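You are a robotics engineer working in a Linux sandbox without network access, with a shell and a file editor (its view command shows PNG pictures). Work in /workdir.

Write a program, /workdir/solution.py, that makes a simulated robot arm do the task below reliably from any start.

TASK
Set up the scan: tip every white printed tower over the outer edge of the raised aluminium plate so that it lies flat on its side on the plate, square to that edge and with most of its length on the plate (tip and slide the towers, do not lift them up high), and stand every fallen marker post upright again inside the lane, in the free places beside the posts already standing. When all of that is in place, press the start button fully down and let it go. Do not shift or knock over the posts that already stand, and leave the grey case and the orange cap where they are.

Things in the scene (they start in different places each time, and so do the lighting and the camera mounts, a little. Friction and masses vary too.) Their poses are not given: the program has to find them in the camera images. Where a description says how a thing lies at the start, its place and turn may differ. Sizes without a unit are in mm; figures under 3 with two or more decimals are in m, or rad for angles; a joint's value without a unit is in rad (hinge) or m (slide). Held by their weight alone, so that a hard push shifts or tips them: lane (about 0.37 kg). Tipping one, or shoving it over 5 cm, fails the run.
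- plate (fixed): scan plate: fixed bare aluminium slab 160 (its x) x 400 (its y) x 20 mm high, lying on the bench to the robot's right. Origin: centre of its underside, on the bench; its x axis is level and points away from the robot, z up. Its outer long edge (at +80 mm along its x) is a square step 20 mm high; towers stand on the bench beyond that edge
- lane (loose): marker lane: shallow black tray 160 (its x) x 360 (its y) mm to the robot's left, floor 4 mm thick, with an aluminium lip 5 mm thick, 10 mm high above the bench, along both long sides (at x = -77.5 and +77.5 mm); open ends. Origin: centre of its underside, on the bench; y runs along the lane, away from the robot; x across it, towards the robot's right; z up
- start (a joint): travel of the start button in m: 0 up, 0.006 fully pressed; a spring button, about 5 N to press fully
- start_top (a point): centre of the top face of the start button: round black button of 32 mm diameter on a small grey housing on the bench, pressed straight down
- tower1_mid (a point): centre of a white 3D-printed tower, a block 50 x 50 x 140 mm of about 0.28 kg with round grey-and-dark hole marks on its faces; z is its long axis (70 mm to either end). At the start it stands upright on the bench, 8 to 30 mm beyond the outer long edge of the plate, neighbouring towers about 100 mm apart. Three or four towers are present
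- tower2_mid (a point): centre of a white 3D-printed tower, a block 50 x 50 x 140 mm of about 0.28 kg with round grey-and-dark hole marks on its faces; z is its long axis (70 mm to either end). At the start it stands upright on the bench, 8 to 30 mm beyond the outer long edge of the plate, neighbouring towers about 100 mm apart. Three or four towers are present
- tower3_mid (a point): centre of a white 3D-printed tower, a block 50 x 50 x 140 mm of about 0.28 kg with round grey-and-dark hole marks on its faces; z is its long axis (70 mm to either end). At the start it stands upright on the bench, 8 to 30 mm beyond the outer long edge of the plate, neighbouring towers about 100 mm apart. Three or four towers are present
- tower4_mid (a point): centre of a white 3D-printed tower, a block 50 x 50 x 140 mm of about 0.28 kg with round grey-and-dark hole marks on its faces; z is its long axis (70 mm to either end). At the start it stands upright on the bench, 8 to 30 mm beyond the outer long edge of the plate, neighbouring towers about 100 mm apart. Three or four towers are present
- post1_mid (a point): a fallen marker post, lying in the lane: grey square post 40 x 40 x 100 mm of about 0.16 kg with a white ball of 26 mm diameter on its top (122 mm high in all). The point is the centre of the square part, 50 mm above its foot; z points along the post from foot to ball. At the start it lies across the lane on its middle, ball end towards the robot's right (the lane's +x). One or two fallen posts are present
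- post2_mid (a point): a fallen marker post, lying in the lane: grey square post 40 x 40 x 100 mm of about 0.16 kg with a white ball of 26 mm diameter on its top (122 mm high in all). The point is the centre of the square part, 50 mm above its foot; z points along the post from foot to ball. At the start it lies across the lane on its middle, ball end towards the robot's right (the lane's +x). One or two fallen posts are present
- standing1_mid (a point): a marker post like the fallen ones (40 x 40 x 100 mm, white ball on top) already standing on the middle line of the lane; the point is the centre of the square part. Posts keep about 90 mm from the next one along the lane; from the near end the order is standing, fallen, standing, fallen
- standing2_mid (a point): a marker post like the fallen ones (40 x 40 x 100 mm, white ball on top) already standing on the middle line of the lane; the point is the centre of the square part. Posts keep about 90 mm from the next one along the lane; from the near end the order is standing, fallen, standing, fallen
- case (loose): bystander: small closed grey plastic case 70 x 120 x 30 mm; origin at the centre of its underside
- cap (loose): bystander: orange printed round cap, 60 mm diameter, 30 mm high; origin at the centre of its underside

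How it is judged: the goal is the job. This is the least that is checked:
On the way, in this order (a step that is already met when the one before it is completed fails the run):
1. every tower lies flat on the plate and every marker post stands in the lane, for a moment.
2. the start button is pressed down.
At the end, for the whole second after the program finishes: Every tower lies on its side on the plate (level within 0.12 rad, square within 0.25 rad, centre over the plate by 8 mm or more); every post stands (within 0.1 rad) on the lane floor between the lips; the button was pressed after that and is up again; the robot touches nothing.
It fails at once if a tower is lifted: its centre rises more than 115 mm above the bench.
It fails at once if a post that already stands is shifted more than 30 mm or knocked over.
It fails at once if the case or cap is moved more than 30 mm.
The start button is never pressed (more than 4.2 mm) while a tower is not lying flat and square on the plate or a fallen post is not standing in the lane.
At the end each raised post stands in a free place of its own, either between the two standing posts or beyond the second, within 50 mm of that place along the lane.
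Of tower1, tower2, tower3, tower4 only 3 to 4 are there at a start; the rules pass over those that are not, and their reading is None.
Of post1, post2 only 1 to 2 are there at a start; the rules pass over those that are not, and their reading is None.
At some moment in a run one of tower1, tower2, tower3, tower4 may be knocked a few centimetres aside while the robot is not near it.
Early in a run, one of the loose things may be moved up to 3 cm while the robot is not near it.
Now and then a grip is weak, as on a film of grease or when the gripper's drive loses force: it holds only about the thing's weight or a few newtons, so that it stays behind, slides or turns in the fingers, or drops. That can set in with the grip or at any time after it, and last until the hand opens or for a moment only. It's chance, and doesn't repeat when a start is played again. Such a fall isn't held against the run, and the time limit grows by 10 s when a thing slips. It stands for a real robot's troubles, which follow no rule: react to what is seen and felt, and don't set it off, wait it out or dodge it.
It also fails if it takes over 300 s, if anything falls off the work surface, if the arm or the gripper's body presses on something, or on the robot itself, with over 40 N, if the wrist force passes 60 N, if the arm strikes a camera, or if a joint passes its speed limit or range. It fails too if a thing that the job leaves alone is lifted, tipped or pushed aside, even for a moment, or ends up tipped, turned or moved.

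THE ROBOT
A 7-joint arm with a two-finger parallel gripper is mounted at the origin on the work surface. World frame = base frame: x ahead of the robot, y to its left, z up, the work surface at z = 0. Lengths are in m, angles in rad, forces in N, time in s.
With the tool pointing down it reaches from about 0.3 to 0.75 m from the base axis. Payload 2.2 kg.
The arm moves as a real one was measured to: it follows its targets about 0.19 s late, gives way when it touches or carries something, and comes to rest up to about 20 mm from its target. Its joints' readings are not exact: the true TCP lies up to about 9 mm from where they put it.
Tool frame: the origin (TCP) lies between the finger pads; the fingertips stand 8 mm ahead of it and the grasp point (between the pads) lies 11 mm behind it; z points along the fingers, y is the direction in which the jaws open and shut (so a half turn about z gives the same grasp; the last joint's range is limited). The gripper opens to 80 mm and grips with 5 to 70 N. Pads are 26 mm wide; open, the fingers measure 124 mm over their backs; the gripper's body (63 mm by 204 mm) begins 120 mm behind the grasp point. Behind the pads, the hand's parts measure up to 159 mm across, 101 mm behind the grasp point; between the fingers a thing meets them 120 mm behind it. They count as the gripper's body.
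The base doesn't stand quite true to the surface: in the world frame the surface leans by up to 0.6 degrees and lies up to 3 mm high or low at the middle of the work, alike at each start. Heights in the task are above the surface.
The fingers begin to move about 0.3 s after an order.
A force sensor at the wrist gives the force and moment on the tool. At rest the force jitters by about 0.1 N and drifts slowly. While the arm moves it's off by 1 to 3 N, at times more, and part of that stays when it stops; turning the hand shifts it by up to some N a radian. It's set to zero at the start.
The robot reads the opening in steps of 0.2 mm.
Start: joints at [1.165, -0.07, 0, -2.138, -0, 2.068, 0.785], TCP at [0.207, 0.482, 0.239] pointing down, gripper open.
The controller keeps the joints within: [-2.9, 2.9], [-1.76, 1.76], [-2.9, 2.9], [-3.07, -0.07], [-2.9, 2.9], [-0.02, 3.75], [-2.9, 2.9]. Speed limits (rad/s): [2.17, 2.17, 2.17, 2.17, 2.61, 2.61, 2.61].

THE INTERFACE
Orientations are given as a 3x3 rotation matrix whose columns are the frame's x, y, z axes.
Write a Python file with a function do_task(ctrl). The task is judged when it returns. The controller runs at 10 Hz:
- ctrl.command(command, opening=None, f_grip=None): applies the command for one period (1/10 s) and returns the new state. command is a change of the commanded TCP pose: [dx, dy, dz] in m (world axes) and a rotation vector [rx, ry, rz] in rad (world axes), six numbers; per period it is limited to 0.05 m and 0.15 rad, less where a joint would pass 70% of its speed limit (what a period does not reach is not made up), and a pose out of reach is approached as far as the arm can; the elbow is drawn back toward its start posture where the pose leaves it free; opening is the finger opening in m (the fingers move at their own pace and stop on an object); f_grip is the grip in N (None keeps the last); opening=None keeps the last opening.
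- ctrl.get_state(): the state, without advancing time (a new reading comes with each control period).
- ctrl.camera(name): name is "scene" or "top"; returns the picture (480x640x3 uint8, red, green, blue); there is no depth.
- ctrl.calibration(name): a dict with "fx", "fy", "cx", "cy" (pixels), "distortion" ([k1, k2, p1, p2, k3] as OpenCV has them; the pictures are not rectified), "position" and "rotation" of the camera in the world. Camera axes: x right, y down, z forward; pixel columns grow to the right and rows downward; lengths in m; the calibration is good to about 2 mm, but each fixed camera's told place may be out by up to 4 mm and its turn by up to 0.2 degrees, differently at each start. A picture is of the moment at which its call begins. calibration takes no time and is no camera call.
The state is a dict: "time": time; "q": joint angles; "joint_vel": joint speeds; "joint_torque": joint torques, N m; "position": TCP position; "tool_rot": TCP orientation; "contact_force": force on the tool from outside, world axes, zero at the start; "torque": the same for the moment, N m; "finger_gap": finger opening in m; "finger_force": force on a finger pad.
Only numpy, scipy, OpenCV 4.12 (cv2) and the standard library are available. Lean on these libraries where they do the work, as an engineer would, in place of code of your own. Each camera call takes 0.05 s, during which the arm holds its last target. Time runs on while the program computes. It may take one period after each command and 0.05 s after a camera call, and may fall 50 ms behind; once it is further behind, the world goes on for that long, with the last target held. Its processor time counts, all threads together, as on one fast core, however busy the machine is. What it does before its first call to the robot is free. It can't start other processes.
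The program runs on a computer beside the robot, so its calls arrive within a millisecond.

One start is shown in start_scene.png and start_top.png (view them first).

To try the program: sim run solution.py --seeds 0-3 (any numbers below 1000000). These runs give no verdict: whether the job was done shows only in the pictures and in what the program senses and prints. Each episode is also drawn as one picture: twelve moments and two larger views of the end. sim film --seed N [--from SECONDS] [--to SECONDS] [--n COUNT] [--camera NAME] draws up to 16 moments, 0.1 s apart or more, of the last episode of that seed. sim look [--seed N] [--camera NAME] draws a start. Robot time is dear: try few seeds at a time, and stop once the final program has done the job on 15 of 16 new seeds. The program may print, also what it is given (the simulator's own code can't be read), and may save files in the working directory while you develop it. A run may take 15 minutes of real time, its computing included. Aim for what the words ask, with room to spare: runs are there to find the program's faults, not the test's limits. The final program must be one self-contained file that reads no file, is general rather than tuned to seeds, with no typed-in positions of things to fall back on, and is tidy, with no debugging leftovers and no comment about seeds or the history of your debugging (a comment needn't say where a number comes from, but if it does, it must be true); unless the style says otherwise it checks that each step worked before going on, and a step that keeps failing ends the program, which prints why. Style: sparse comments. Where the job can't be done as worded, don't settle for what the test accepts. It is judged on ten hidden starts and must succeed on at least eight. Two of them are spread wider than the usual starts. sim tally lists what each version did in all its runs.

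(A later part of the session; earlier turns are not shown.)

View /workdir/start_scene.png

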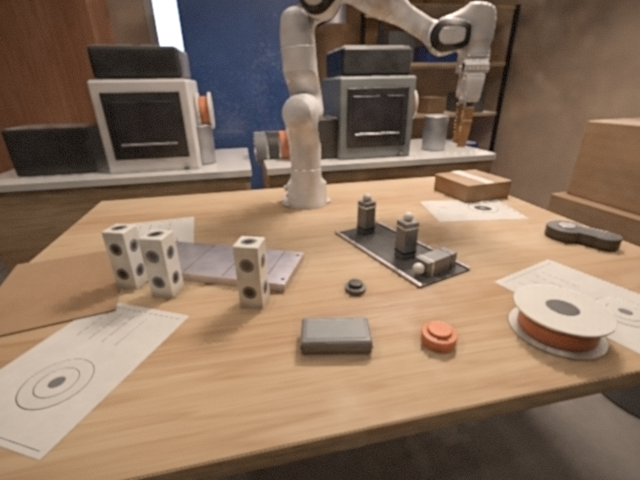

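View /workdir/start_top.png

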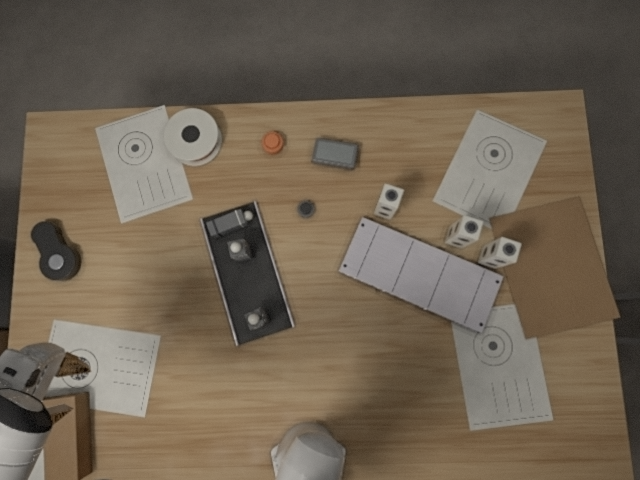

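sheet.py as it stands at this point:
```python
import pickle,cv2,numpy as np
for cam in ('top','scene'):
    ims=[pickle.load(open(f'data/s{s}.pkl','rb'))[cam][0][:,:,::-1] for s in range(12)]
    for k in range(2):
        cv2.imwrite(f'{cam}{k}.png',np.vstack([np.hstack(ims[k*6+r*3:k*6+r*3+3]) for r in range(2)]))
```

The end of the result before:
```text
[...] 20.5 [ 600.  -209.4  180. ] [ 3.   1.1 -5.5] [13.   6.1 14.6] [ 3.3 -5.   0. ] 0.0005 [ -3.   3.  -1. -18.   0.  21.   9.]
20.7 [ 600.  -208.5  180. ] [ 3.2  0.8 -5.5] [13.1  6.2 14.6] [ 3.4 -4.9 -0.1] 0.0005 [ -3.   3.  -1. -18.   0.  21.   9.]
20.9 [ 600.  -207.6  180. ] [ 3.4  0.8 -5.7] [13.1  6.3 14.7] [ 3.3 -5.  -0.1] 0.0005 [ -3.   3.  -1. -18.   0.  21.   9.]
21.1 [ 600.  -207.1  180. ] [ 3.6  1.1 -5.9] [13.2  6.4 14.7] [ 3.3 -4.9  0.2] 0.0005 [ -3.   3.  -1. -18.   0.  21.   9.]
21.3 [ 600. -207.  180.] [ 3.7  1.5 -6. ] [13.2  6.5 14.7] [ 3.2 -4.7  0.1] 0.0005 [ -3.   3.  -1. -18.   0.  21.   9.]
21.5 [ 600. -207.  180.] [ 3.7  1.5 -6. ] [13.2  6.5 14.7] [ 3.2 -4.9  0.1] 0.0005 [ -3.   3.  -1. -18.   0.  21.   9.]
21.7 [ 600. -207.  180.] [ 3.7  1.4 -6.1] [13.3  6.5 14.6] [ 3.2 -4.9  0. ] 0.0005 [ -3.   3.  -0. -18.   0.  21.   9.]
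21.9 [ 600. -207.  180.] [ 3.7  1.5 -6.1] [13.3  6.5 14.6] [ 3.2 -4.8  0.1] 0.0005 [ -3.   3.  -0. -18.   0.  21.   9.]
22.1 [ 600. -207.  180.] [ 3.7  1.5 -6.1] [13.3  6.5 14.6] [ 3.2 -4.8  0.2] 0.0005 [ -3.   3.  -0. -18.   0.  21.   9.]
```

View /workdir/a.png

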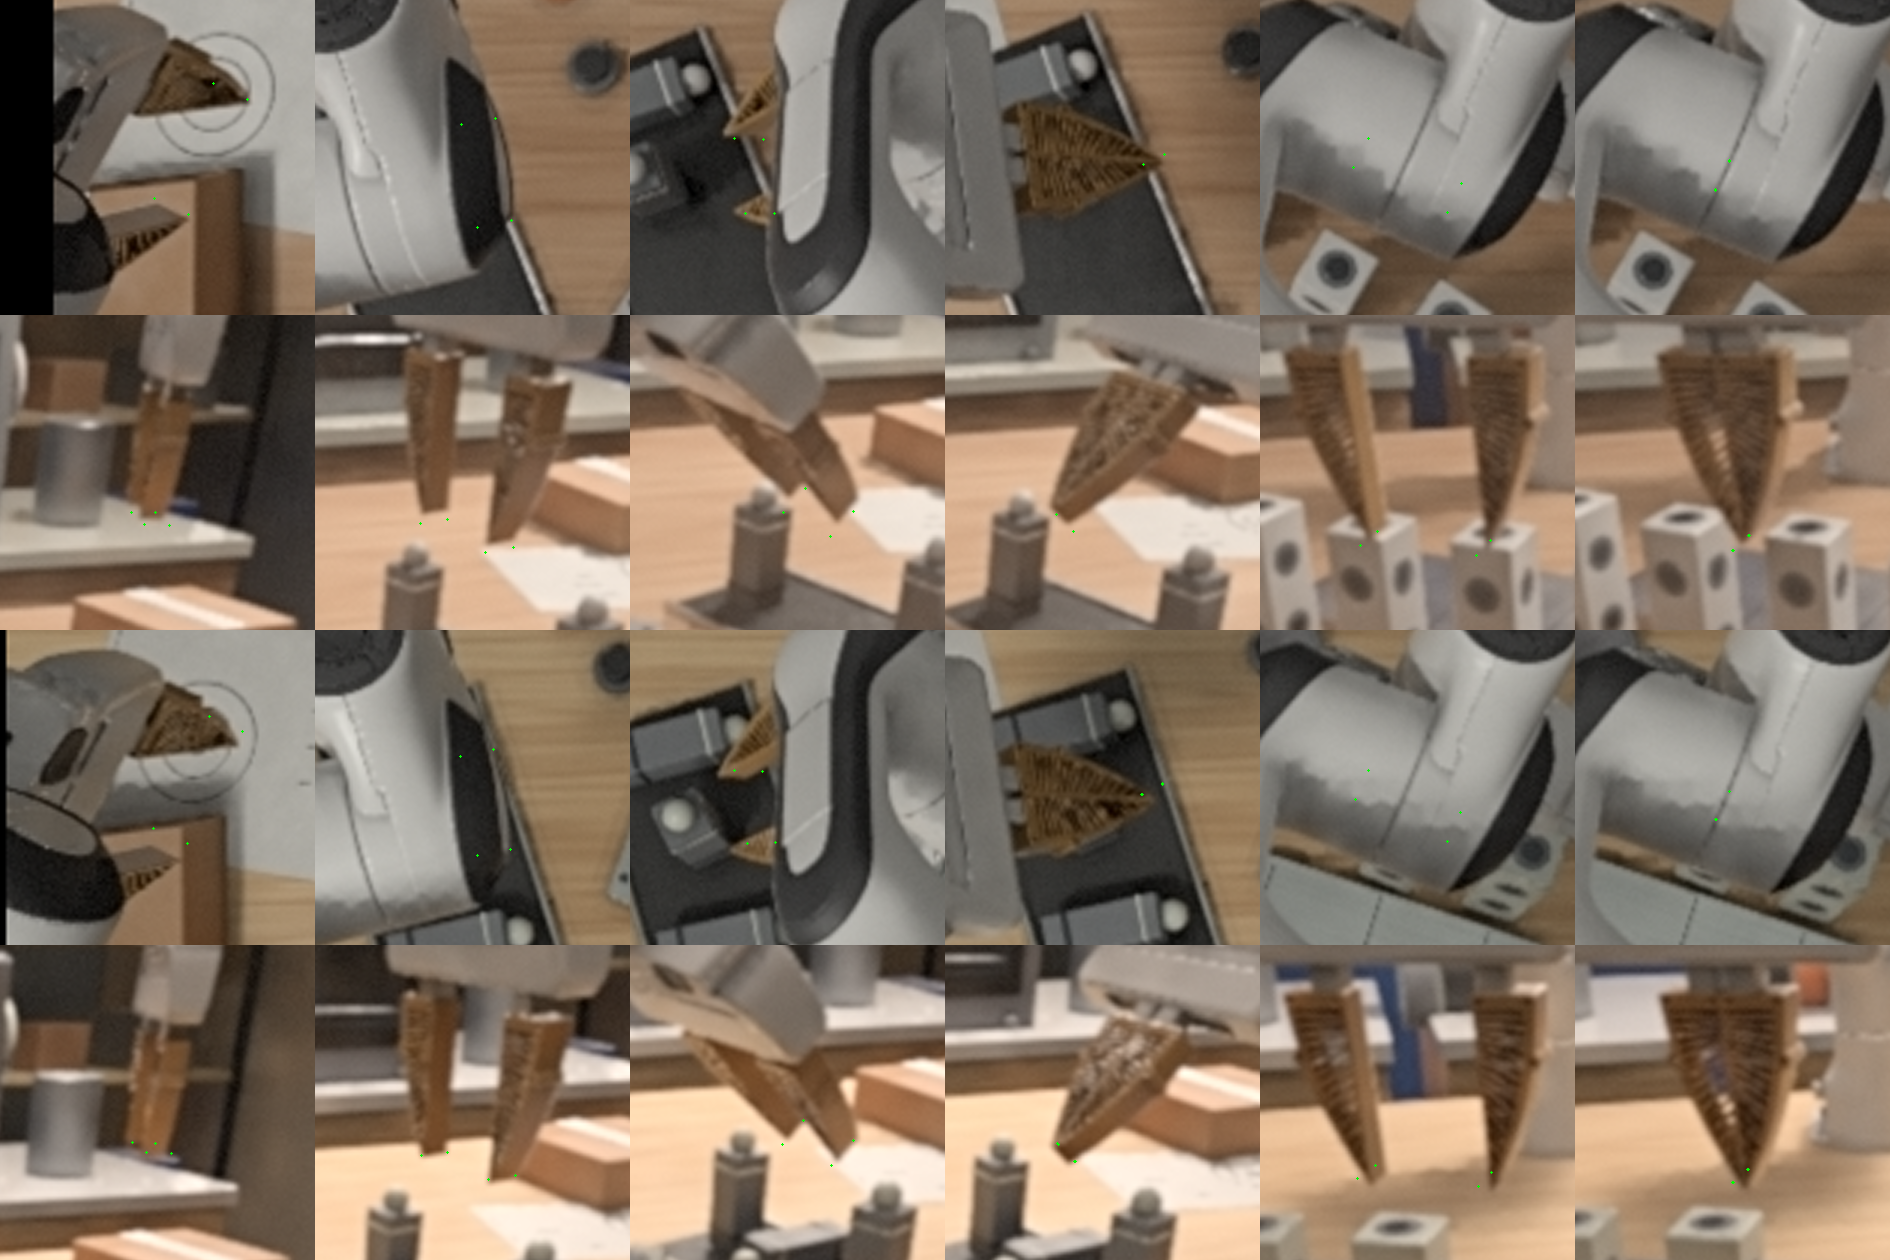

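```bash
cd /workdir; cat > p_head.py <<'E'
"""Tip the towers onto the scan plate, stand the fallen posts up, press start."""
import itertools
from collections import deque, namedtuple

import cv2
import numpy as np
from scipy.ndimage import maximum_filter
from scipy.spatial.transform import Rotation

UP = np.array([0.0, 0.0, 1.0])
PLATE_HALF, PLATE_TOP = (0.08, 0.2), 0.02
LANE_HALF, LANE_FLOOR = (0.075, 0.18), 0.004
TOWER_HALF, TOWER_LENGTH = 0.025, 0.14
POST_HALF, POST_LENGTH, BALL_RADIUS, BALL_HEIGHT = 0.02, 0.1, 0.013, 0.109
BUTTON_TOP = 0.022


class Failure(Exception):
    """The job cannot go on."""


class Retry(Exception):
    """A step went wrong; look again and start it anew."""


def heading(yaw):
    return np.array([np.cos(yaw), np.sin(yaw), 0.0])


def wrap(angle, period=2 * np.pi):
    return (angle + period / 2) % period - period / 2


def turn(rotvec):
    return Rotation.from_rotvec(rotvec).as_matrix()


def rotvec(matrix):
    return Rotation.from_matrix(matrix).as_rotvec()


class Pose(namedtuple("Pose", "x y yaw")):
    """A place and turn on the bench."""

    def at(self, x=0.0, y=0.0, z=0.0):
        return np.array([self.x, self.y, z]) + x * heading(self.yaw) + y * heading(self.yaw + np.pi / 2)

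    def place(self, x, y, yaw=0.0):
        return Pose(*self.at(x, y)[:2], self.yaw + yaw)

    def local(self, other):
        x, y, _ = turn(-self.yaw * UP) @ (other.at() - self.at())
        return Pose(x, y, wrap(other.yaw - self.yaw))


E
cat > p_vision.py <<'E'
# ---------------------------------------------------------------- vision

Patch = namedtuple("Patch", "points shade normal")
Thing = namedtuple("Thing", "pose upright score")


def grid(half_u, half_v, step):
    axes = [np.linspace(-h, h, int(round(2 * h / step)) + 1) for h in (half_u, half_v)]
    return [a.ravel() for a in np.meshgrid(*axes)]


def soft(distance):
    """1 inside an outline, 0 outside, blurred like the pictures."""
    return np.clip(0.5 - distance / 0.005, 0, 1)


def in_box(u, v, half_u, half_v):
    return soft(np.maximum(abs(u) - half_u, abs(v) - half_v))


def in_disc(u, v, radius):
    return soft(np.hypot(u, v) - radius)


def hole_mark(u, v):
    return 0.5 * in_disc(u, v, 0.017) + 0.3 * in_disc(u, v, 0.011)


def flat_patch(u, v, height, shade):
    return Patch(np.column_stack([u, v, height + 0 * u]), shade, UP)


def standing_tower_model():
    u, v = grid(0.031, 0.031, 0.003)
    faces = [flat_patch(u, v, TOWER_LENGTH, 0.4 * in_box(u, v, TOWER_HALF, TOWER_HALF) - hole_mark(u, v))]
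    u, v = grid(0.028, 0.06, 0.004)
    shade = 0.3 * soft(abs(u) - TOWER_HALF) - hole_mark(u, abs(v) - 0.035)
    points = np.column_stack([TOWER_HALF + 0 * u, u, v + TOWER_LENGTH / 2])
    for yaw in np.arange(4) * np.pi / 2:
        faces.append(Patch(points @ turn(yaw * UP).T, shade, heading(yaw)))
    return faces


def lying_tower_model(support):
    u, v = grid(0.074, 0.029, 0.004)
    shade = 0.25 * in_box(u, v, TOWER_LENGTH / 2, TOWER_HALF) - hole_mark(abs(u) - 0.035, v)
    return [flat_patch(u, v, support + 2 * TOWER_HALF, shade)]


def ball_model(height):
    u, v = grid(0.021, 0.021, 0.003)
    return [flat_patch(u, v, height, in_disc(u, v, BALL_RADIUS - 0.001))]


def lying_post_model():
    u, v = grid(0.07, 0.032, 0.004)
    u = u + 0.01
    ball = in_disc(u - (BALL_HEIGHT - POST_LENGTH / 2), v, BALL_RADIUS - 0.001)
    height = LANE_FLOOR + np.where(u > POST_LENGTH / 2, POST_HALF + 0.004, 2 * POST_HALF)
    return [flat_patch(u, v, height, np.maximum(ball, 0.5 * in_box(u, v, POST_LENGTH / 2, POST_HALF)))]


def button_model():
    u, v = grid(0.032, 0.032, 0.003)
    return [flat_patch(u, v, BUTTON_TOP, -in_disc(u, v, 0.016) - 0.6 * in_disc(u, v, 0.023))]


def outline_model(half, height, band):
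    u, v = grid(half[0] + band, half[1] + band, 0.002)
    keep = (abs(u) > half[0] - band) | (abs(v) > half[1] - band)
    u, v = u[keep][::3], v[keep][::3]
    return [flat_patch(u, v, height, in_box(u, v, *half))]


class View:
    """A few averaged pictures of one camera, with its geometry."""

    CORNER, SPAN = np.array([0.15, -0.65]), (0.75, 1.2)

    def __init__(self, ctrl, name, frames=2):
        self.cal = ctrl.calibration(name)
        self.eye = np.asarray(self.cal["position"])
        self.rgb = np.mean([ctrl.camera(name) for _ in range(frames)], axis=0, dtype=np.float32)
        red, self.blue = self.rgb[..., 0], self.rgb[..., 2].copy()
        self.warmth = cv2.GaussianBlur((red - self.blue) / (red + self.blue + 10), (0, 0), 0.7)

    def project(self, points):
        cal = self.cal
        p = (points - self.eye) @ np.asarray(cal["rotation"])
        x, y = p[..., 0] / p[..., 2], p[..., 1] / p[..., 2]
        k1, k2, p1, p2, k3 = cal["distortion"]
        r2 = x * x + y * y
        radial = 1 + r2 * (k1 + r2 * (k2 + r2 * k3))
        u = x * radial + 2 * p1 * x * y + p2 * (r2 + 2 * x * x)
        v = y * radial + 2 * p2 * x * y + p1 * (r2 + 2 * y * y)
        return np.stack([cal["fx"] * u + cal["cx"], cal["fy"] * v + cal["cy"]], -1).astype(np.float32)

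    def sample(self, image, points):
        return cv2.remap(image, self.project(points), None, cv2.INTER_LINEAR, borderMode=cv2.BORDER_REPLICATE)

    def along_ray(self, point, height):
        return self.eye + (point - self.eye) * (height - self.eye[2]) / (point[2] - self.eye[2])

    def plan(self, image, height, step):
        """The picture redrawn as a map of a level plane, and the place of each cell."""
        x, y = np.meshgrid(*[c + np.arange(0, s, step) for c, s in zip(self.CORNER, self.SPAN)], indexing="ij")
        cells = np.dstack([x, y, height + 0 * x])
        return self.sample(image, cells), cells

    def score(self, image, model, poses):
        """Correlation of the picture with the model's visible faces, for each pose."""
        poses = np.atleast_2d(poses)
        rot = turn(poses[:, 2:] * UP)
        origin = poses * [1, 1, 0]
        sight = self.eye - origin
        total, weights = 0.0, 1e-9
        for face in model:
            facing = np.maximum(np.sum(rot @ face.normal * sight, axis=1), 0) * len(face.shade)
            if facing.any():
                seen = self.sample(image, face.points @ rot.transpose(0, 2, 1) + origin[:, None])
                shade = (face.shade - face.shade.mean()) / face.shade.std()
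                total = total + facing * (seen @ shade) / (len(shade) * (seen.std(axis=1) + 1e-6))
                weights = weights + facing
        return total / weights

    def fit(self, image, model, guesses, shift=0.004, swing=0.08):
        """Refine the best of the guessed poses."""
        poses = np.atleast_2d(guesses)
        moves = np.array(list(itertools.product((0, -1, 1), repeat=3))) * [shift, shift, swing]
        for scale in (1, 1, 0.5, 0.5, 0.25, 0.12):
            poses = poses[np.argmax(self.score(image, model, poses))] + scale * moves
        scores = self.score(image, model, poses)
        return Pose(*poses[np.argmax(scores)]), float(scores.max())

    def spots(self, image, height, radius, shade, least):
        """Places on a level plane that look like a round pattern, best first."""
        step = 0.003
        n = int(radius / step)
        plan, cells = self.plan(image, height, step)
        template = shade(*np.mgrid[-n:n + 1, -n:n + 1] * step).astype(np.float32)
        match = cv2.matchTemplate(plan, template, cv2.TM_CCOEFF_NORMED)
        peaks = (match == maximum_filter(match, 9)) & (match > least)
        return cells[n:-n, n:-n][peaks][np.argsort(-match[peaks])]

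    def greyness(self):
        """1 where the picture has no colour, 0 on the wooden bench."""
        bench = np.percentile(self.plan(self.warmth, 0, 0.01)[0], 65)
        return np.clip(2 - 2.5 * self.warmth / bench, 0, 1).astype(np.float32)

    def darkness(self):
        bench = np.median(self.plan(self.rgb[..., 1].copy(), 0, 0.01)[0])
        return np.clip(2.25 - 3 * self.rgb[..., 1] / bench, 0, 1).astype(np.float32)

    def rectangle(self, image, half, height):
        """The rectangle of that size which stands out most in a 0..1 image."""
        step, n = 0.008, 30
        plan, cells = self.plan(image, height, step)
        x, y = np.mgrid[-n:n + 1, -n:n + 1] * step
        best = (-np.inf, None)
        for yaw in np.arange(0, np.pi, 0.05):
            u, v = x * np.cos(yaw) + y * np.sin(yaw), y * np.cos(yaw) - x * np.sin(yaw)
            inside = in_box(u, v, *half)
            rim = in_box(u, v, half[0] + 0.024, half[1] + 0.024) - inside
            kernel = (inside / inside.sum() - 0.7 * rim / rim.sum()).astype(np.float32)
            match = cv2.filter2D(plan, -1, kernel, borderType=cv2.BORDER_CONSTANT)
            if match.max() > best[0]:
                best = (match.max(), (*cells.reshape(-1, 3)[match.argmax(), :2], yaw))
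        return self.fit(image, outline_model(half, height, 0.008), best[1], swing=0.02)


def find_lane(view):
    lane, score = view.rectangle(view.darkness(), LANE_HALF, LANE_FLOOR + 0.002)
    if score < 0.5:
        raise Retry("the lane is not in sight")
    return lane if heading(lane.yaw + np.pi / 2) @ lane.at() > 0 else lane.place(0, 0, np.pi)


def find_plate(view, lane):
    grey = view.greyness()
    corners = [lane.at(x, y) for x, y in ((-0.08, -0.18), (0.08, -0.18), (0.08, 0.18), (-0.08, 0.18))]
    cv2.fillConvexPoly(grey, view.project(np.array(corners)).astype(np.int32), 0)
    plate, score = view.rectangle(grey, PLATE_HALF, PLATE_TOP)
    if score < 0.5:
        raise Retry("the plate is not in sight")
    return plate if heading(plate.yaw) @ plate.at() > 0 else plate.place(0, 0, np.pi)


def distinct(things, apart):
    kept = []
    for thing in sorted(things, key=lambda t: -t.score):
        if all(np.linalg.norm(thing.pose.at() - k.pose.at()) > apart for k in kept):
            kept.append(thing)
    return kept


def find_towers(view, plate):
    """Towers by their hole marks, in order along the plate. A lying one's x is its long axis."""
    image = view.blue
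    standing, lying, used = [], [], []
    marks = view.spots(image, TOWER_LENGTH, 0.024, lambda u, v: -hole_mark(u, v), 0.6)
    marks = [m for m in marks if np.all(np.abs(plate.local(Pose(*m))[:2]) < (0.3, 0.32))]
    for a, b in itertools.combinations(marks, 2):
        for support in (PLATE_TOP, 0.0):
            ends = [view.along_ray(m, support + 2 * TOWER_HALF) for m in (a, b)]
            axis, centre = ends[1] - ends[0], np.mean(ends, axis=0)
            if abs(np.linalg.norm(axis) - 0.07) < 0.01:
                guess = Pose(*centre[:2], np.arctan2(axis[1], axis[0]))
                pose, score = view.fit(image, lying_tower_model(support), guess, swing=0.04)
                if score > 0.7:
                    lying.append(Thing(pose, False, score))
                    used += [a, b]
                if np.all(np.abs(plate.local(pose)[:2]) < np.add(PLATE_HALF, 0.02)):
                    break
    model = standing_tower_model()
    for mark in marks:
        if not any(mark is m for m in used):
            pose, score = view.fit(image, model, [(*mark[:2], yaw) for yaw in np.arange(0, np.pi / 2, 0.1)])
            if score > 0.62:
                standing.append(Thing(pose, True, score))
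    return sorted(distinct(lying + standing, 0.04), key=lambda t: plate.local(t.pose).y)


def find_posts(view, lane):
    """Posts by their white balls, in order along the lane. A lying one's x points to its ball."""
    image = view.blue
    top, low = LANE_FLOOR + BALL_HEIGHT, LANE_FLOOR + POST_HALF
    floor = np.median(view.sample(image, np.array([[lane.at(x, y) for x, y in zip(*grid(0.06, 0.16, 0.02))]])))
    model, posts = lying_post_model(), []
    for spot in view.spots(image, top, 0.021, lambda u, v: in_disc(u, v, BALL_RADIUS - 0.001), 0.5):
        ball = view.along_ray(spot, low)
        near = np.all(np.abs(lane.local(Pose(*ball))[:2]) < (0.17, 0.27))
        if not near or view.sample(image, spot[None, None])[0, 0] < 2.2 * floor:
            continue
        guesses = [Pose(*ball[:2], yaw).place(POST_LENGTH / 2 - BALL_HEIGHT, 0) for yaw in np.arange(0, 2 * np.pi, 0.1)]
        pose, score = view.fit(image, model, guesses, swing=0.05)
        up_pose, up_score = view.fit(image, ball_model(top), (*spot[:2], lane.yaw), swing=0)
        if DBG: print('   ball',np.round(lane.local(Pose(*ball)),3),round(score,2),round(up_score,2),view.sample(image, spot[None, None])[0, 0]/floor)
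        if score > 0.7:
            posts.append(Thing(pose, False, score))
        elif up_score > 0.7:
            posts.append(Thing(up_pose, True, up_score))
    return sorted(distinct(posts, 0.035), key=lambda t: lane.local(t.pose).y)


def find_button(view):
    """A black disc in a grey ring, with bare bench around it."""
    grey, model, found = view.greyness(), button_model(), []
    ring = np.array([[heading(a) for a in np.arange(0, 2 * np.pi, 0.3)]])
    red = view.rgb[..., 0].copy()
    for spot in view.spots(red, BUTTON_TOP, 0.032, lambda u, v: -in_disc(u, v, 0.021), 0.6):
        inside, outside = (view.sample(grey, spot + r * ring).mean() for r in (0.016, 0.034))
        pose, score = view.fit(view.blue, model, (*spot[:2], 0), swing=0)
        if DBG: print('   button',np.round(pose,3),round(score,2),inside,outside)
        if inside - outside > 0.4 and score > 0.6:
            found.append(Thing(pose, True, score + inside - outside))
    if not found:
        raise Retry("the start button is not in sight")
    return max(found, key=lambda t: t.score).pose


E
cat > tv.py <<'E'
import pickle,time,sys
DBG=len(sys.argv)>1
exec(open('p_head.py').read()+open('p_vision.py').read())
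np.set_printoptions(precision=3,suppress=True,linewidth=200)
class Fake:
    def __init__(s,d): s.d=d;s.i=0
    def calibration(s,n): return s.d[n+'_cal']
    def camera(s,n): s.i+=1;return s.d[n][s.i%len(s.d[n])]
def draw(v,lane,plate,T,P,B,K=2):
    im=cv2.resize(v.rgb.astype(np.uint8)[:,:,::-1],None,fx=K,fy=K,interpolation=cv2.INTER_CUBIC)
    def poly(p,a,b,z,col):
        q=v.project(np.array([p.at(x*a,y*b,z) for x,y in((-1,-1),(1,-1),(1,1),(-1,1))]))
        cv2.polylines(im,[(((q+.5)*K-.5)*16).astype(np.int32)],True,col,1,cv2.LINE_AA,4)
    poly(lane,.075,.18,.004,(0,255,0));poly(plate,.08,.2,.02,(0,255,0))
    for t in T: poly(t.pose,.025,.025,.14,(0,0,255)) if t.upright else poly(t.pose,.07,.025,.07,(255,0,0))
    for t in P: poly(t.pose,.02,.02,.104,(0,0,255)) if t.upright else poly(t.pose,.05,.02,.044,(255,255,0))
    if B: poly(B,.016,.016,BUTTON_TOP,(0,255,255))
    return im
if __name__=='__main__':
  ims=[]
  for s in range(12):
    d=pickle.load(open(f'data/s{s}.pkl','rb'));t0=time.process_time()
    v=View(Fake(d),'top');lane=find_lane(v);plate=find_plate(v,lane);t1=time.process_time()
    T=find_towers(v,plate);t2=time.process_time();P=find_posts(v,lane);B=find_button(v)
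    print(s,'lane',np.array(lane),'plate',np.array(plate),'B',np.array(B),np.array([t1-t0,t2-t1,time.process_time()-t2]))
    sv=View(Fake(d),'scene')
    for t in T:
        l=plate.local(t.pose);p2,s2=sv.fit(sv.blue,standing_tower_model(),t.pose);l2=t.pose.local(p2)
        print('  T',np.array([l.x-.105,l.y,wrap(l.yaw,np.pi/2)]),t.upright,round(t.score,2),' scene dyaw',round(l2.yaw,3),round(s2,2),p2.at()-t.pose.at())
    for t in P: print('  P',np.array(lane.local(t.pose)),t.upright,round(t.score,2))
    ims.append(draw(v,lane,plate,T,P,B)[280:760,280:1000])
  for k in range(2): cv2.imwrite(f'a{k}.png',np.vstack([np.hstack(ims[k*6+r*2:k*6+r*2+2]) for r in range(3)]))
E
python3 tv.py 1
```

View /workdir/a0.png

```text
   ball [-0.013 -0.116  1.193] 0.56 0.95 2.674001
   ball [-0.028  0.081  1.193] 0.57 0.89 3.6920378
   ball [0.061 0.131 1.193] 0.85 0.61 3.0738714
   ball [-0.124 -0.062  1.193] 0.51 0.56 2.3650024
   button [0.681 0.086 0.   ] 0.86 0.9500836 0.0
   button [0.857 0.309 0.   ] 0.79 1.0 1.0
   button [0.785 0.1   0.   ] 0.59 0.0 0.0
   button [ 0.752 -0.39   0.   ] 0.45 0.007263368 0.33158642
   button [ 0.551 -0.376  0.   ] 0.63 0.0 0.0
   button [ 0.628 -0.087  0.   ] 0.41 1.0 0.52736884
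0 lane [0.52  0.241 5.114] plate [ 0.409 -0.138  5.689] B [0.681 0.086 0.   ] [0.223 0.103 0.1  ]
  T [ 0.025 -0.154 -0.106] True 0.74  scene dyaw 0.05 0.51 [-0.013 -0.004  0.   ]
  T [ 0.025 -0.049 -0.057] True 0.73  scene dyaw 0.01 0.56 [-0.013 -0.003  0.   ]
  T [0.01  0.047 0.054] True 0.72  scene dyaw 0.03 0.56 [-0.013 -0.002  0.   ]
  T [0.022 0.149 0.143] True 0.74  scene dyaw 0.04 0.55 [-0.013  0.     0.   ]
  P [ 0.003 -0.131  0.   ] True 0.95
  P [-0.01  0.05  0.  ] True 0.89
  P [-0.003  0.131 -0.002] False 0.85
   ball [-0.014  0.071  1.281] 0.56 0.89 3.7412648
   ball [-0.022 -0.12   1.281] 0.4 0.88 3.3832142
   ball [ 0.049 -0.058  1.281] 0.91 0.81 3.385993
   ball [0.059 0.129 1.281] 0.84 0.7 3.3896208
   ball [0.133 0.252 1.281] 0.43 0.65 2.7182755
   ball [0.102 0.262 1.281] 0.34 0.55 2.6386044
   ball [-0.083 -0.213  1.281] 0.49 0.52 3.229558
   ball [-0.032 -0.267  1.281] 0.37 0.47 3.0958164
   ball [0.141 0.181 1.281] 0.53 0.51 2.604616
   ball [-0.168 -0.022  1.281] 0.28 0.57 2.2908325
   ball [0.157 0.138 1.281] 0.37 0.47 2.5671282
   button [0.71 0.06 0.  ] 0.89 0.9767688 0.0
   button [0.85  0.316 0.   ] 0.78 1.0 1.0
   button [ 0.597 -0.351  0.   ] 0.47 1.0 0.6342154
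   button [0.677 0.204 0.   ] 0.66 0.6946496 0.37535745
   button [ 0.628 -0.248  0.   ] 0.33 1.0 0.43744302
   button [0.812 0.093 0.   ] 0.57 0.0 0.0
1 lane [0.505 0.215 5.027] plate [ 0.503 -0.142  5.932] B [0.71 0.06 0.  ] [0.184 0.088 0.149]
  T [ 0.016 -0.146  0.001] True 0.77  scene dyaw 0.03 0.6 [ 0.005 -0.008  0.   ]
  T [ 0.012 -0.05  -0.09 ] True 0.76  scene dyaw 0.07 0.66 [ 0.007 -0.008  0.   ]
  T [ 0.027  0.153 -0.09 ] True 0.74  scene dyaw -0.05 0.35 [ 0.006 -0.011  0.   ]
  P [-0.007 -0.131  0.   ] True 0.88
  P [-0.007 -0.052 -0.108] False 0.91
  P [0.001 0.046 0.   ] True 0.89
  P [ 0.001  0.131 -0.027] False 0.84
   ball [-0.034 -0.125  1.381] 0.53 0.88 2.6221614
   ball [-0.023  0.078  1.381] 0.4 0.85 2.6723242
   ball [ 0.03  -0.033  1.381] 0.51 0.51 2.2913897
   button [0.684 0.075 0.   ] 0.86 0.9362793 0.00032803818
   button [0.859 0.309 0.   ] 0.78 1.0 1.0
   button [0.789 0.021 0.   ] 0.65 0.0 0.0
   button [ 0.511 -0.408  0.   ] 0.57 0.09470841 0.56003845
   button [ 0.68  -0.199  0.   ] 0.49 1.0 0.44185162
   button [ 0.572 -0.328  0.   ] 0.54 0.0019167188 0.52968603
2 lane [0.484 0.302 4.927] plate [ 0.458 -0.247  5.707] B [0.684 0.075 0.   ] [0.208 0.08  0.082]
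  T [ 0.018 -0.148  0.006] True 0.69  scene dyaw 0.07 0.58 [-0.005  0.     0.   ]
  T [ 0.028 -0.047 -0.125] True 0.75  scene dyaw -0.03 0.61 [-0.006  0.002  0.   ]
  T [0.016 0.051 0.026] True 0.77  scene dyaw 0.03 0.65 [-0.006  0.     0.   ]
  T [0.015 0.156 0.046] True 0.83  scene dyaw 0.06 0.67 [-0.006 -0.     0.   ]
  P [-0.01  -0.135  0.   ] True 0.88
  P [-0.     0.053  0.   ] True 0.85
   ball [-0.033 -0.083  1.351] 0.51 0.87 2.9460275
   ball [-0.02   0.117  1.351] 0.46 0.85 3.2188025
   ball [ 0.056 -0.005  1.351] 0.89 0.72 2.8887928
   ball [0.153 0.251 1.351] 0.46 0.55 2.2846603
   ball [0.112 0.261 1.351] 0.38 0.51 2.2639458
   ball [-0.134  0.035  1.351] 0.48 0.5 2.2649133
   button [ 0.702 -0.001  0.   ] 0.83 0.91290945 0.0020385473
   button [0.787 0.09  0.   ] 0.73 0.0 0.0
   button [0.854 0.303 0.   ] 0.74 1.0 1.0
   button [ 0.561 -0.452  0.   ] 0.59 1.0 0.8386634
   button [ 0.636 -0.179  0.   ] 0.63 0.0 0.45622748
   button [ 0.606 -0.35   0.   ] 0.51 1.0 0.58318436
   button [ 0.711 -0.155  0.   ] 0.52 1.0 0.37588492
   button [ 0.463 -0.542  0.   ] 0.62 0.0 0.0
   button [ 0.651 -0.243  0.   ] 0.45 1.0 0.35570946
   button [0.555 0.317 0.   ] 0.61 1.0 1.0
   button [0.479 0.255 0.   ] 0.61 1.0 1.0
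   button [ 0.779 -0.04   0.   ] 0.63 0.52096146 0.39533514
3 lane [0.413 0.261 4.957] plate [ 0.489 -0.224  5.839] B [ 0.702 -0.001  0.   ] [0.192 0.138 0.118]
  T [ 0.018 -0.148  0.184] True 0.71  scene dyaw 0.03 0.62 [-0.006  0.001  0.   ]
  T [ 0.015 -0.047 -0.077] True 0.76  scene dyaw -0.09 0.57 [-0.004  0.003  0.   ]
  T [ 0.01   0.055 -0.077] True 0.79  scene dyaw 0.11 0.61 [-0.003  0.003  0.   ]
  T [0.027 0.153 0.113] True 0.83  scene dyaw 0.14 0.7 [-0.002  0.002  0.   ]
  P [-0.011 -0.087  0.   ] True 0.87
  P [-0.003 -0.003 -0.05 ] False 0.89
  P [0.001 0.096 0.   ] True 0.85
   ball [-0.02  -0.13   1.353] 0.45 0.91 3.9749045
   ball [-0.008  0.068  1.353] 0.54 0.93 3.2623038
   ball [0.059 0.135 1.353] 0.79 0.76 3.7549703
   ball [-0.07  -0.211  1.353] 0.36 0.52 2.874383
   ball [-0.102 -0.166  1.353] 0.38 0.56 2.9159858
   ball [-0.107 -0.065  1.353] 0.47 0.5 2.9173522
   ball [0.129 0.191 1.353] 0.5 0.51 2.497393
   button [ 0.704 -0.132  0.   ] 0.9 0.87102306 9.487074e-05
   button [0.851 0.305 0.   ] 0.79 1.0 1.0
   button [ 0.493 -0.409  0.   ] 0.41 1.0 0.51328117
4 lane [0.491 0.215 4.954] plate [ 0.391 -0.263  5.702] B [ 0.704 -0.132  0.   ] [0.191 0.077 0.1  ]
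  T [ 0.027 -0.046  0.   ] True 0.74  scene dyaw 0.22 0.52 [-0.011 -0.006  0.   ]
  T [ 0.022  0.054 -0.1  ] True 0.69  scene dyaw -0.17 0.42 [-0.009  0.003  0.   ]
  T [0.018 0.149 0.141] True 0.7  scene dyaw -0.02 0.32 [-0.009  0.001  0.   ]
  P [-0.002 -0.138  0.   ] True 0.91
  P [0.009 0.045 0.   ] True 0.93
  P [ 0.001  0.134 -0.004] False 0.79
   ball [-0.015 -0.129  1.383] 0.54 0.95 2.6936674
   ball [-0.022  0.068  1.383] 0.48 0.91 2.9221003
   ball [0.058 0.134 1.383] 0.86 0.69 2.6362278
   ball [ 0.061 -0.039  1.383] 0.81 0.59 2.7064633
   button [0.64  0.052 0.   ] 0.88 0.95424616 0.0
   button [0.853 0.306 0.   ] 0.79 1.0 1.0
   button [0.543 0.233 0.   ] 0.66 1.0 1.0
   button [0.363 0.189 0.   ] 0.6 1.0 0.96909875
   button [ 0.454 -0.516  0.   ] 0.61 0.0 0.0
   button [0.79 0.11 0.  ] 0.55 0.0 0.0
5 lane [0.493 0.256 4.924] plate [ 0.388 -0.18   5.757] B [0.64  0.052 0.   ] [0.186 0.102 0.08 ]
  T [ 0.017 -0.144  0.106] True 0.75  scene dyaw 0.03 0.6 [-0.006 -0.004  0.   ]
  T [ 0.016 -0.049 -0.155] True 0.74  scene dyaw 0.01 0.67 [-0.005 -0.003  0.   ]
  T [ 0.019  0.049 -0.154] True 0.77  scene dyaw 0.02 0.67 [-0.004 -0.002  0.   ]
  T [0.022 0.155 0.125] True 0.78  scene dyaw 0.19 0.61 [-0.002 -0.     0.   ]
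  P [ 0.005 -0.137  0.   ] True 0.95
  P [-0.    -0.043  0.07 ] False 0.81
  P [-0.002  0.046  0.   ] True 0.91
  P [-0.002  0.134  0.007] False 0.86
   ball [-0.019  0.073  1.298] 0.53 0.9 2.6153114
   ball [-0.023 -0.13   1.298] 0.45 0.86 3.3535604
   ball [0.055 0.148 1.298] 0.79 0.8 2.5595622
   ball [ 0.064 -0.055  1.298] 0.87 0.76 2.974799
   ball [-0.021 -0.222  1.298] 0.39 0.58 2.3246498
   ball [-0.157 -0.157  1.298] 0.28 0.56 2.3446903
   ball [-0.007 -0.267  1.298] 0.38 0.49 2.3571458
   ball [ 0.01  -0.231  1.298] 0.33 0.51 2.2947028
   ball [ 0.035 -0.239  1.298] 0.37 0.51 2.2283015
   ball [-0.038 -0.257  1.298] 0.32 0.42 2.3022466
   button [0.649 0.024 0.   ] 0.9 0.90418833 0.0
   button [0.849 0.309 0.   ] 0.77 1.0 1.0
   button [ 0.557 -0.428  0.   ] 0.5 1.0 0.6944793
   button [ 0.727 -0.144  0.   ] 0.48 1.0 0.49960563
   button [ 0.79  -0.132  0.   ] 0.51 0.42632213 0.3385691
   button [ 0.241 -0.487  0.   ] 0.58 1.0 1.0
   button [ 0.247 -0.036  0.   ] 0.57 0.0 0.0
   button [0.77  0.089 0.   ] 0.6 0.0 0.0
6 lane [0.537 0.19  5.009] plate [ 0.504 -0.208  5.782] B [0.649 0.024 0.   ] [0.204 0.065 0.133]
  T [ 0.011 -0.145  0.08 ] True 0.69  scene dyaw -0.19 0.57 [-0.007  0.005  0.   ]
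  T [ 0.011 -0.052 -0.009] True 0.69  scene dyaw 0.14 0.51 [-0.004 -0.003  0.   ]
  T [ 0.021  0.048 -0.009] True 0.75  scene dyaw 0.15 0.37 [-0.004 -0.001  0.   ]
  T [0.023 0.152 0.12 ] True 0.77  scene dyaw -0.07 0.29 [-0.001  0.001  0.   ]
  P [-0.009 -0.139  0.   ] True 0.86
  P [ 0.005 -0.052 -0.04 ] False 0.87
  P [-0.003  0.046  0.   ] True 0.9
  P [-0.004  0.139  0.122] False 0.79
   ball [-0.001 -0.12   1.163] 0.51 0.92 3.270049
   ball [-0.017  0.07   1.163] 0.5 0.9 3.108208
   button [ 0.601 -0.049  0.   ] 0.86 0.9528228 0.0014955295
   button [0.849 0.309 0.   ] 0.79 1.0 1.0
   button [0.506 0.127 0.   ] 0.75 1.0 1.0
   button [ 0.616 -0.461  0.   ] 0.81 1.0 1.0
   button [0.782 0.126 0.   ] 0.77 0.0 0.0
   button [ 0.799 -0.021  0.   ] 0.71 0.42643747 0.37240145
   button [ 0.655 -0.365  0.   ] 0.63 1.0 0.8109132
   button [0.275 0.031 0.   ] 0.68 0.0 0.0
   button [ 0.711 -0.261  0.   ] 0.41 1.0 0.43255875
   button [0.449 0.118 0.   ] 0.61 1.0 1.0
   button [ 0.786 -0.11   0.   ] 0.66 0.37212738 0.28956407
7 lane [0.5   0.11  5.144] plate [ 0.493 -0.31   5.747] B [ 0.601 -0.049  0.   ] [0.18  0.12  0.078]
  T [ 0.029 -0.047  0.116] True 0.71  scene dyaw 0.11 0.73 [-0.01  0.    0.  ]
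  T [ 0.014  0.047 -0.174] True 0.8  scene dyaw -0.04 0.73 [-0.007  0.002  0.   ]
  T [0.011 0.151 0.076] True 0.84  scene dyaw 0.1 0.78 [-0.005  0.001  0.   ]
  P [ 0.003 -0.131  0.   ] True 0.92
  P [-0.01   0.046  0.   ] True 0.9
   ball [-0.004 -0.138  1.293] 0.44 0.85 3.6547585
   ball [-0.014  0.059  1.293] 0.41 0.84 3.529778
   ball [0.068 0.125 1.293] 0.79 0.68 3.3823445
   ball [ 0.055 -0.057  1.293] 0.89 0.65 3.3535335
   button [0.7  0.01 0.  ] 0.88 0.95831054 0.0
   button [0.853 0.307 0.   ] 0.78 1.0 1.0
   button [0.641 0.092 0.   ] 0.58 0.72967505 0.39898276
   button [ 0.253 -0.47   0.   ] 0.55 1.0 1.0
   button [ 0.486 -0.431  0.   ] 0.55 0.20229995 0.49128073
   button [0.789 0.084 0.   ] 0.56 0.0 0.0
   button [ 0.528 -0.33   0.   ] 0.57 0.08958611 0.47683245
8 lane [0.471 0.1   5.014] plate [ 0.423 -0.274  5.887] B [0.7  0.01 0.  ] [0.178 0.062 0.078]
  T [ 0.013 -0.154 -0.045] True 0.72  scene dyaw 0.15 0.51 [ 0.    -0.001  0.   ]
  T [ 0.015 -0.05   0.006] True 0.71  scene dyaw 0.13 0.54 [0.001 0.001 0.   ]
  T [ 0.026  0.046 -0.084] True 0.74  scene dyaw 0.07 0.58 [0.003 0.002 0.   ]
  T [ 0.01   0.146 -0.025] True 0.71  scene dyaw 0.07 0.58 [0.005 0.002 0.   ]
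  P [ 0.004 -0.138  0.   ] True 0.85
  P [-0.003 -0.051 -0.133] False 0.89
  P [-0.006  0.041  0.   ] True 0.84
  P [ 0.005  0.13  -0.108] False 0.79
   ball [-0.006 -0.122  1.138] 0.47 0.89 3.242118
   ball [-0.014  0.081  1.138] 0.42 0.83 3.4316487
   ball [0.055 0.126 1.138] 0.85 0.62 3.0283132
   ball [ 0.053 -0.046  1.138] 0.9 0.66 3.1005125
   button [0.701 0.033 0.   ] 0.86 0.8592313 0.0
   button [0.859 0.309 0.   ] 0.78 1.0 1.0
   button [ 0.577 -0.519  0.   ] 0.58 0.38038036 0.50730294
   button [0.81  0.083 0.   ] 0.56 0.0 0.0
   button [0.709 0.242 0.   ] 0.59 0.73937625 0.43306732
   button [0.21  0.295 0.   ] 0.66 0.0 0.0
   button [ 0.591 -0.428  0.   ] 0.58 1.0 0.92324346
9 lane [0.54  0.225 5.169] plate [ 0.512 -0.212  5.884] B [0.701 0.033 0.   ] [0.176 0.127 0.079]
  T [ 0.011 -0.145  0.048] True 0.76  scene dyaw 0.09 0.64 [-0.012 -0.002  0.   ]
  T [ 0.015 -0.046  0.028] True 0.73  scene dyaw 0.11 0.61 [-0.011 -0.001  0.   ]
  T [0.015 0.055 0.099] True 0.72  scene dyaw 0.26 0.62 [-0.011  0.     0.   ]
  T [0.026 0.156 0.039] True 0.74  scene dyaw 0.17 0.62 [-0.01   0.001  0.   ]
  P [ 0.006 -0.136  0.   ] True 0.89
  P [-0.007 -0.042 -0.057] False 0.9
  P [-0.003  0.052  0.   ] True 0.83
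  P [-0.005  0.129 -0.038] False 0.85
   ball [-0.017 -0.12   1.163] 0.45 0.92 3.4130492
   ball [-0.004  0.071  1.163] 0.48 0.9 3.651731
   ball [0.065 0.128 1.163] 0.85 0.72 3.1904128
   ball [ 0.05  -0.044  1.163] 0.92 0.77 3.0325787
   ball [0.095 0.217 1.163] 0.4 0.49 2.2058144
   button [0.672 0.047 0.   ] 0.88 0.82343 0.0
   button [0.854 0.306 0.   ] 0.78 1.0 1.0
   button [0.328 0.44  0.   ] 0.43 0.0837778 0.34796742
   button [0.707 0.195 0.   ] 0.61 0.6514255 0.40263394
   button [0.834 0.042 0.   ] 0.57 0.0 0.0
10 lane [0.536 0.183 5.144] plate [ 0.47  -0.169  5.722] B [0.672 0.047 0.   ] [0.178 0.083 0.08 ]
  T [ 0.02  -0.147  0.131] True 0.77  scene dyaw 0.0 0.66 [-0.004  0.002  0.   ]
  T [ 0.012 -0.046  0.12 ] True 0.74  scene dyaw 0.01 0.67 [-0.002  0.002  0.   ]
  T [0.013 0.054 0.121] True 0.74  scene dyaw 0.05 0.63 [-0.001  0.003  0.   ]
  T [0.019 0.149 0.021] True 0.71  scene dyaw 0.09 0.61 [-0.001  0.004  0.   ]
  P [-0.005 -0.132  0.   ] True 0.92
  P [-0.007 -0.046  0.031] False 0.92
  P [0.005 0.046 0.   ] True 0.9
  P [ 0.002  0.131 -0.057] False 0.85
   ball [-0.027  0.075  1.358] 0.6 0.91 4.3877835
   ball [-0.012 -0.126  1.358] 0.45 0.91 3.827155
   ball [ 0.062 -0.057  1.358] 0.87 0.78 4.2701273
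   ball [0.117 0.13  1.358] 0.45 0.51 2.5541782
   ball [ 0.164 -0.225  1.358] 0.48 0.5 2.8573723
   ball [0.13  0.253 1.358] 0.31 0.47 2.3643405
   button [0.645 0.058 0.   ] 0.88 0.7178406 0.0
   button [0.847 0.308 0.   ] 0.8 1.0 1.0
   button [0.565 0.5   0.   ] 0.51 0.0 0.027386649
   button [ 0.558 -0.479  0.   ] 0.52 1.0 0.730763
   button [0.796 0.117 0.   ] 0.58 0.0 0.0
   button [0.356 0.261 0.   ] 0.55 0.89799535 0.46477935
11 lane [0.527 0.25  4.949] plate [ 0.51  -0.24   5.692] B [0.645 0.058 0.   ] [0.185 0.096 0.09 ]
  T [ 0.023 -0.152  0.09 ] True 0.74  scene dyaw 0.03 0.58 [-0.007 -0.005  0.   ]
  T [ 0.022 -0.049  0.01 ] True 0.75  scene dyaw 0.04 0.62 [-0.004 -0.004  0.   ]
  T [0.028 0.048 0.01 ] True 0.76  scene dyaw 0.17 0.52 [-0.002 -0.006  0.   ]
  P [ 0.008 -0.138  0.   ] True 0.91
  P [ 0.001 -0.051 -0.099] False 0.87
  P [-0.008  0.05   0.   ] True 0.91
```

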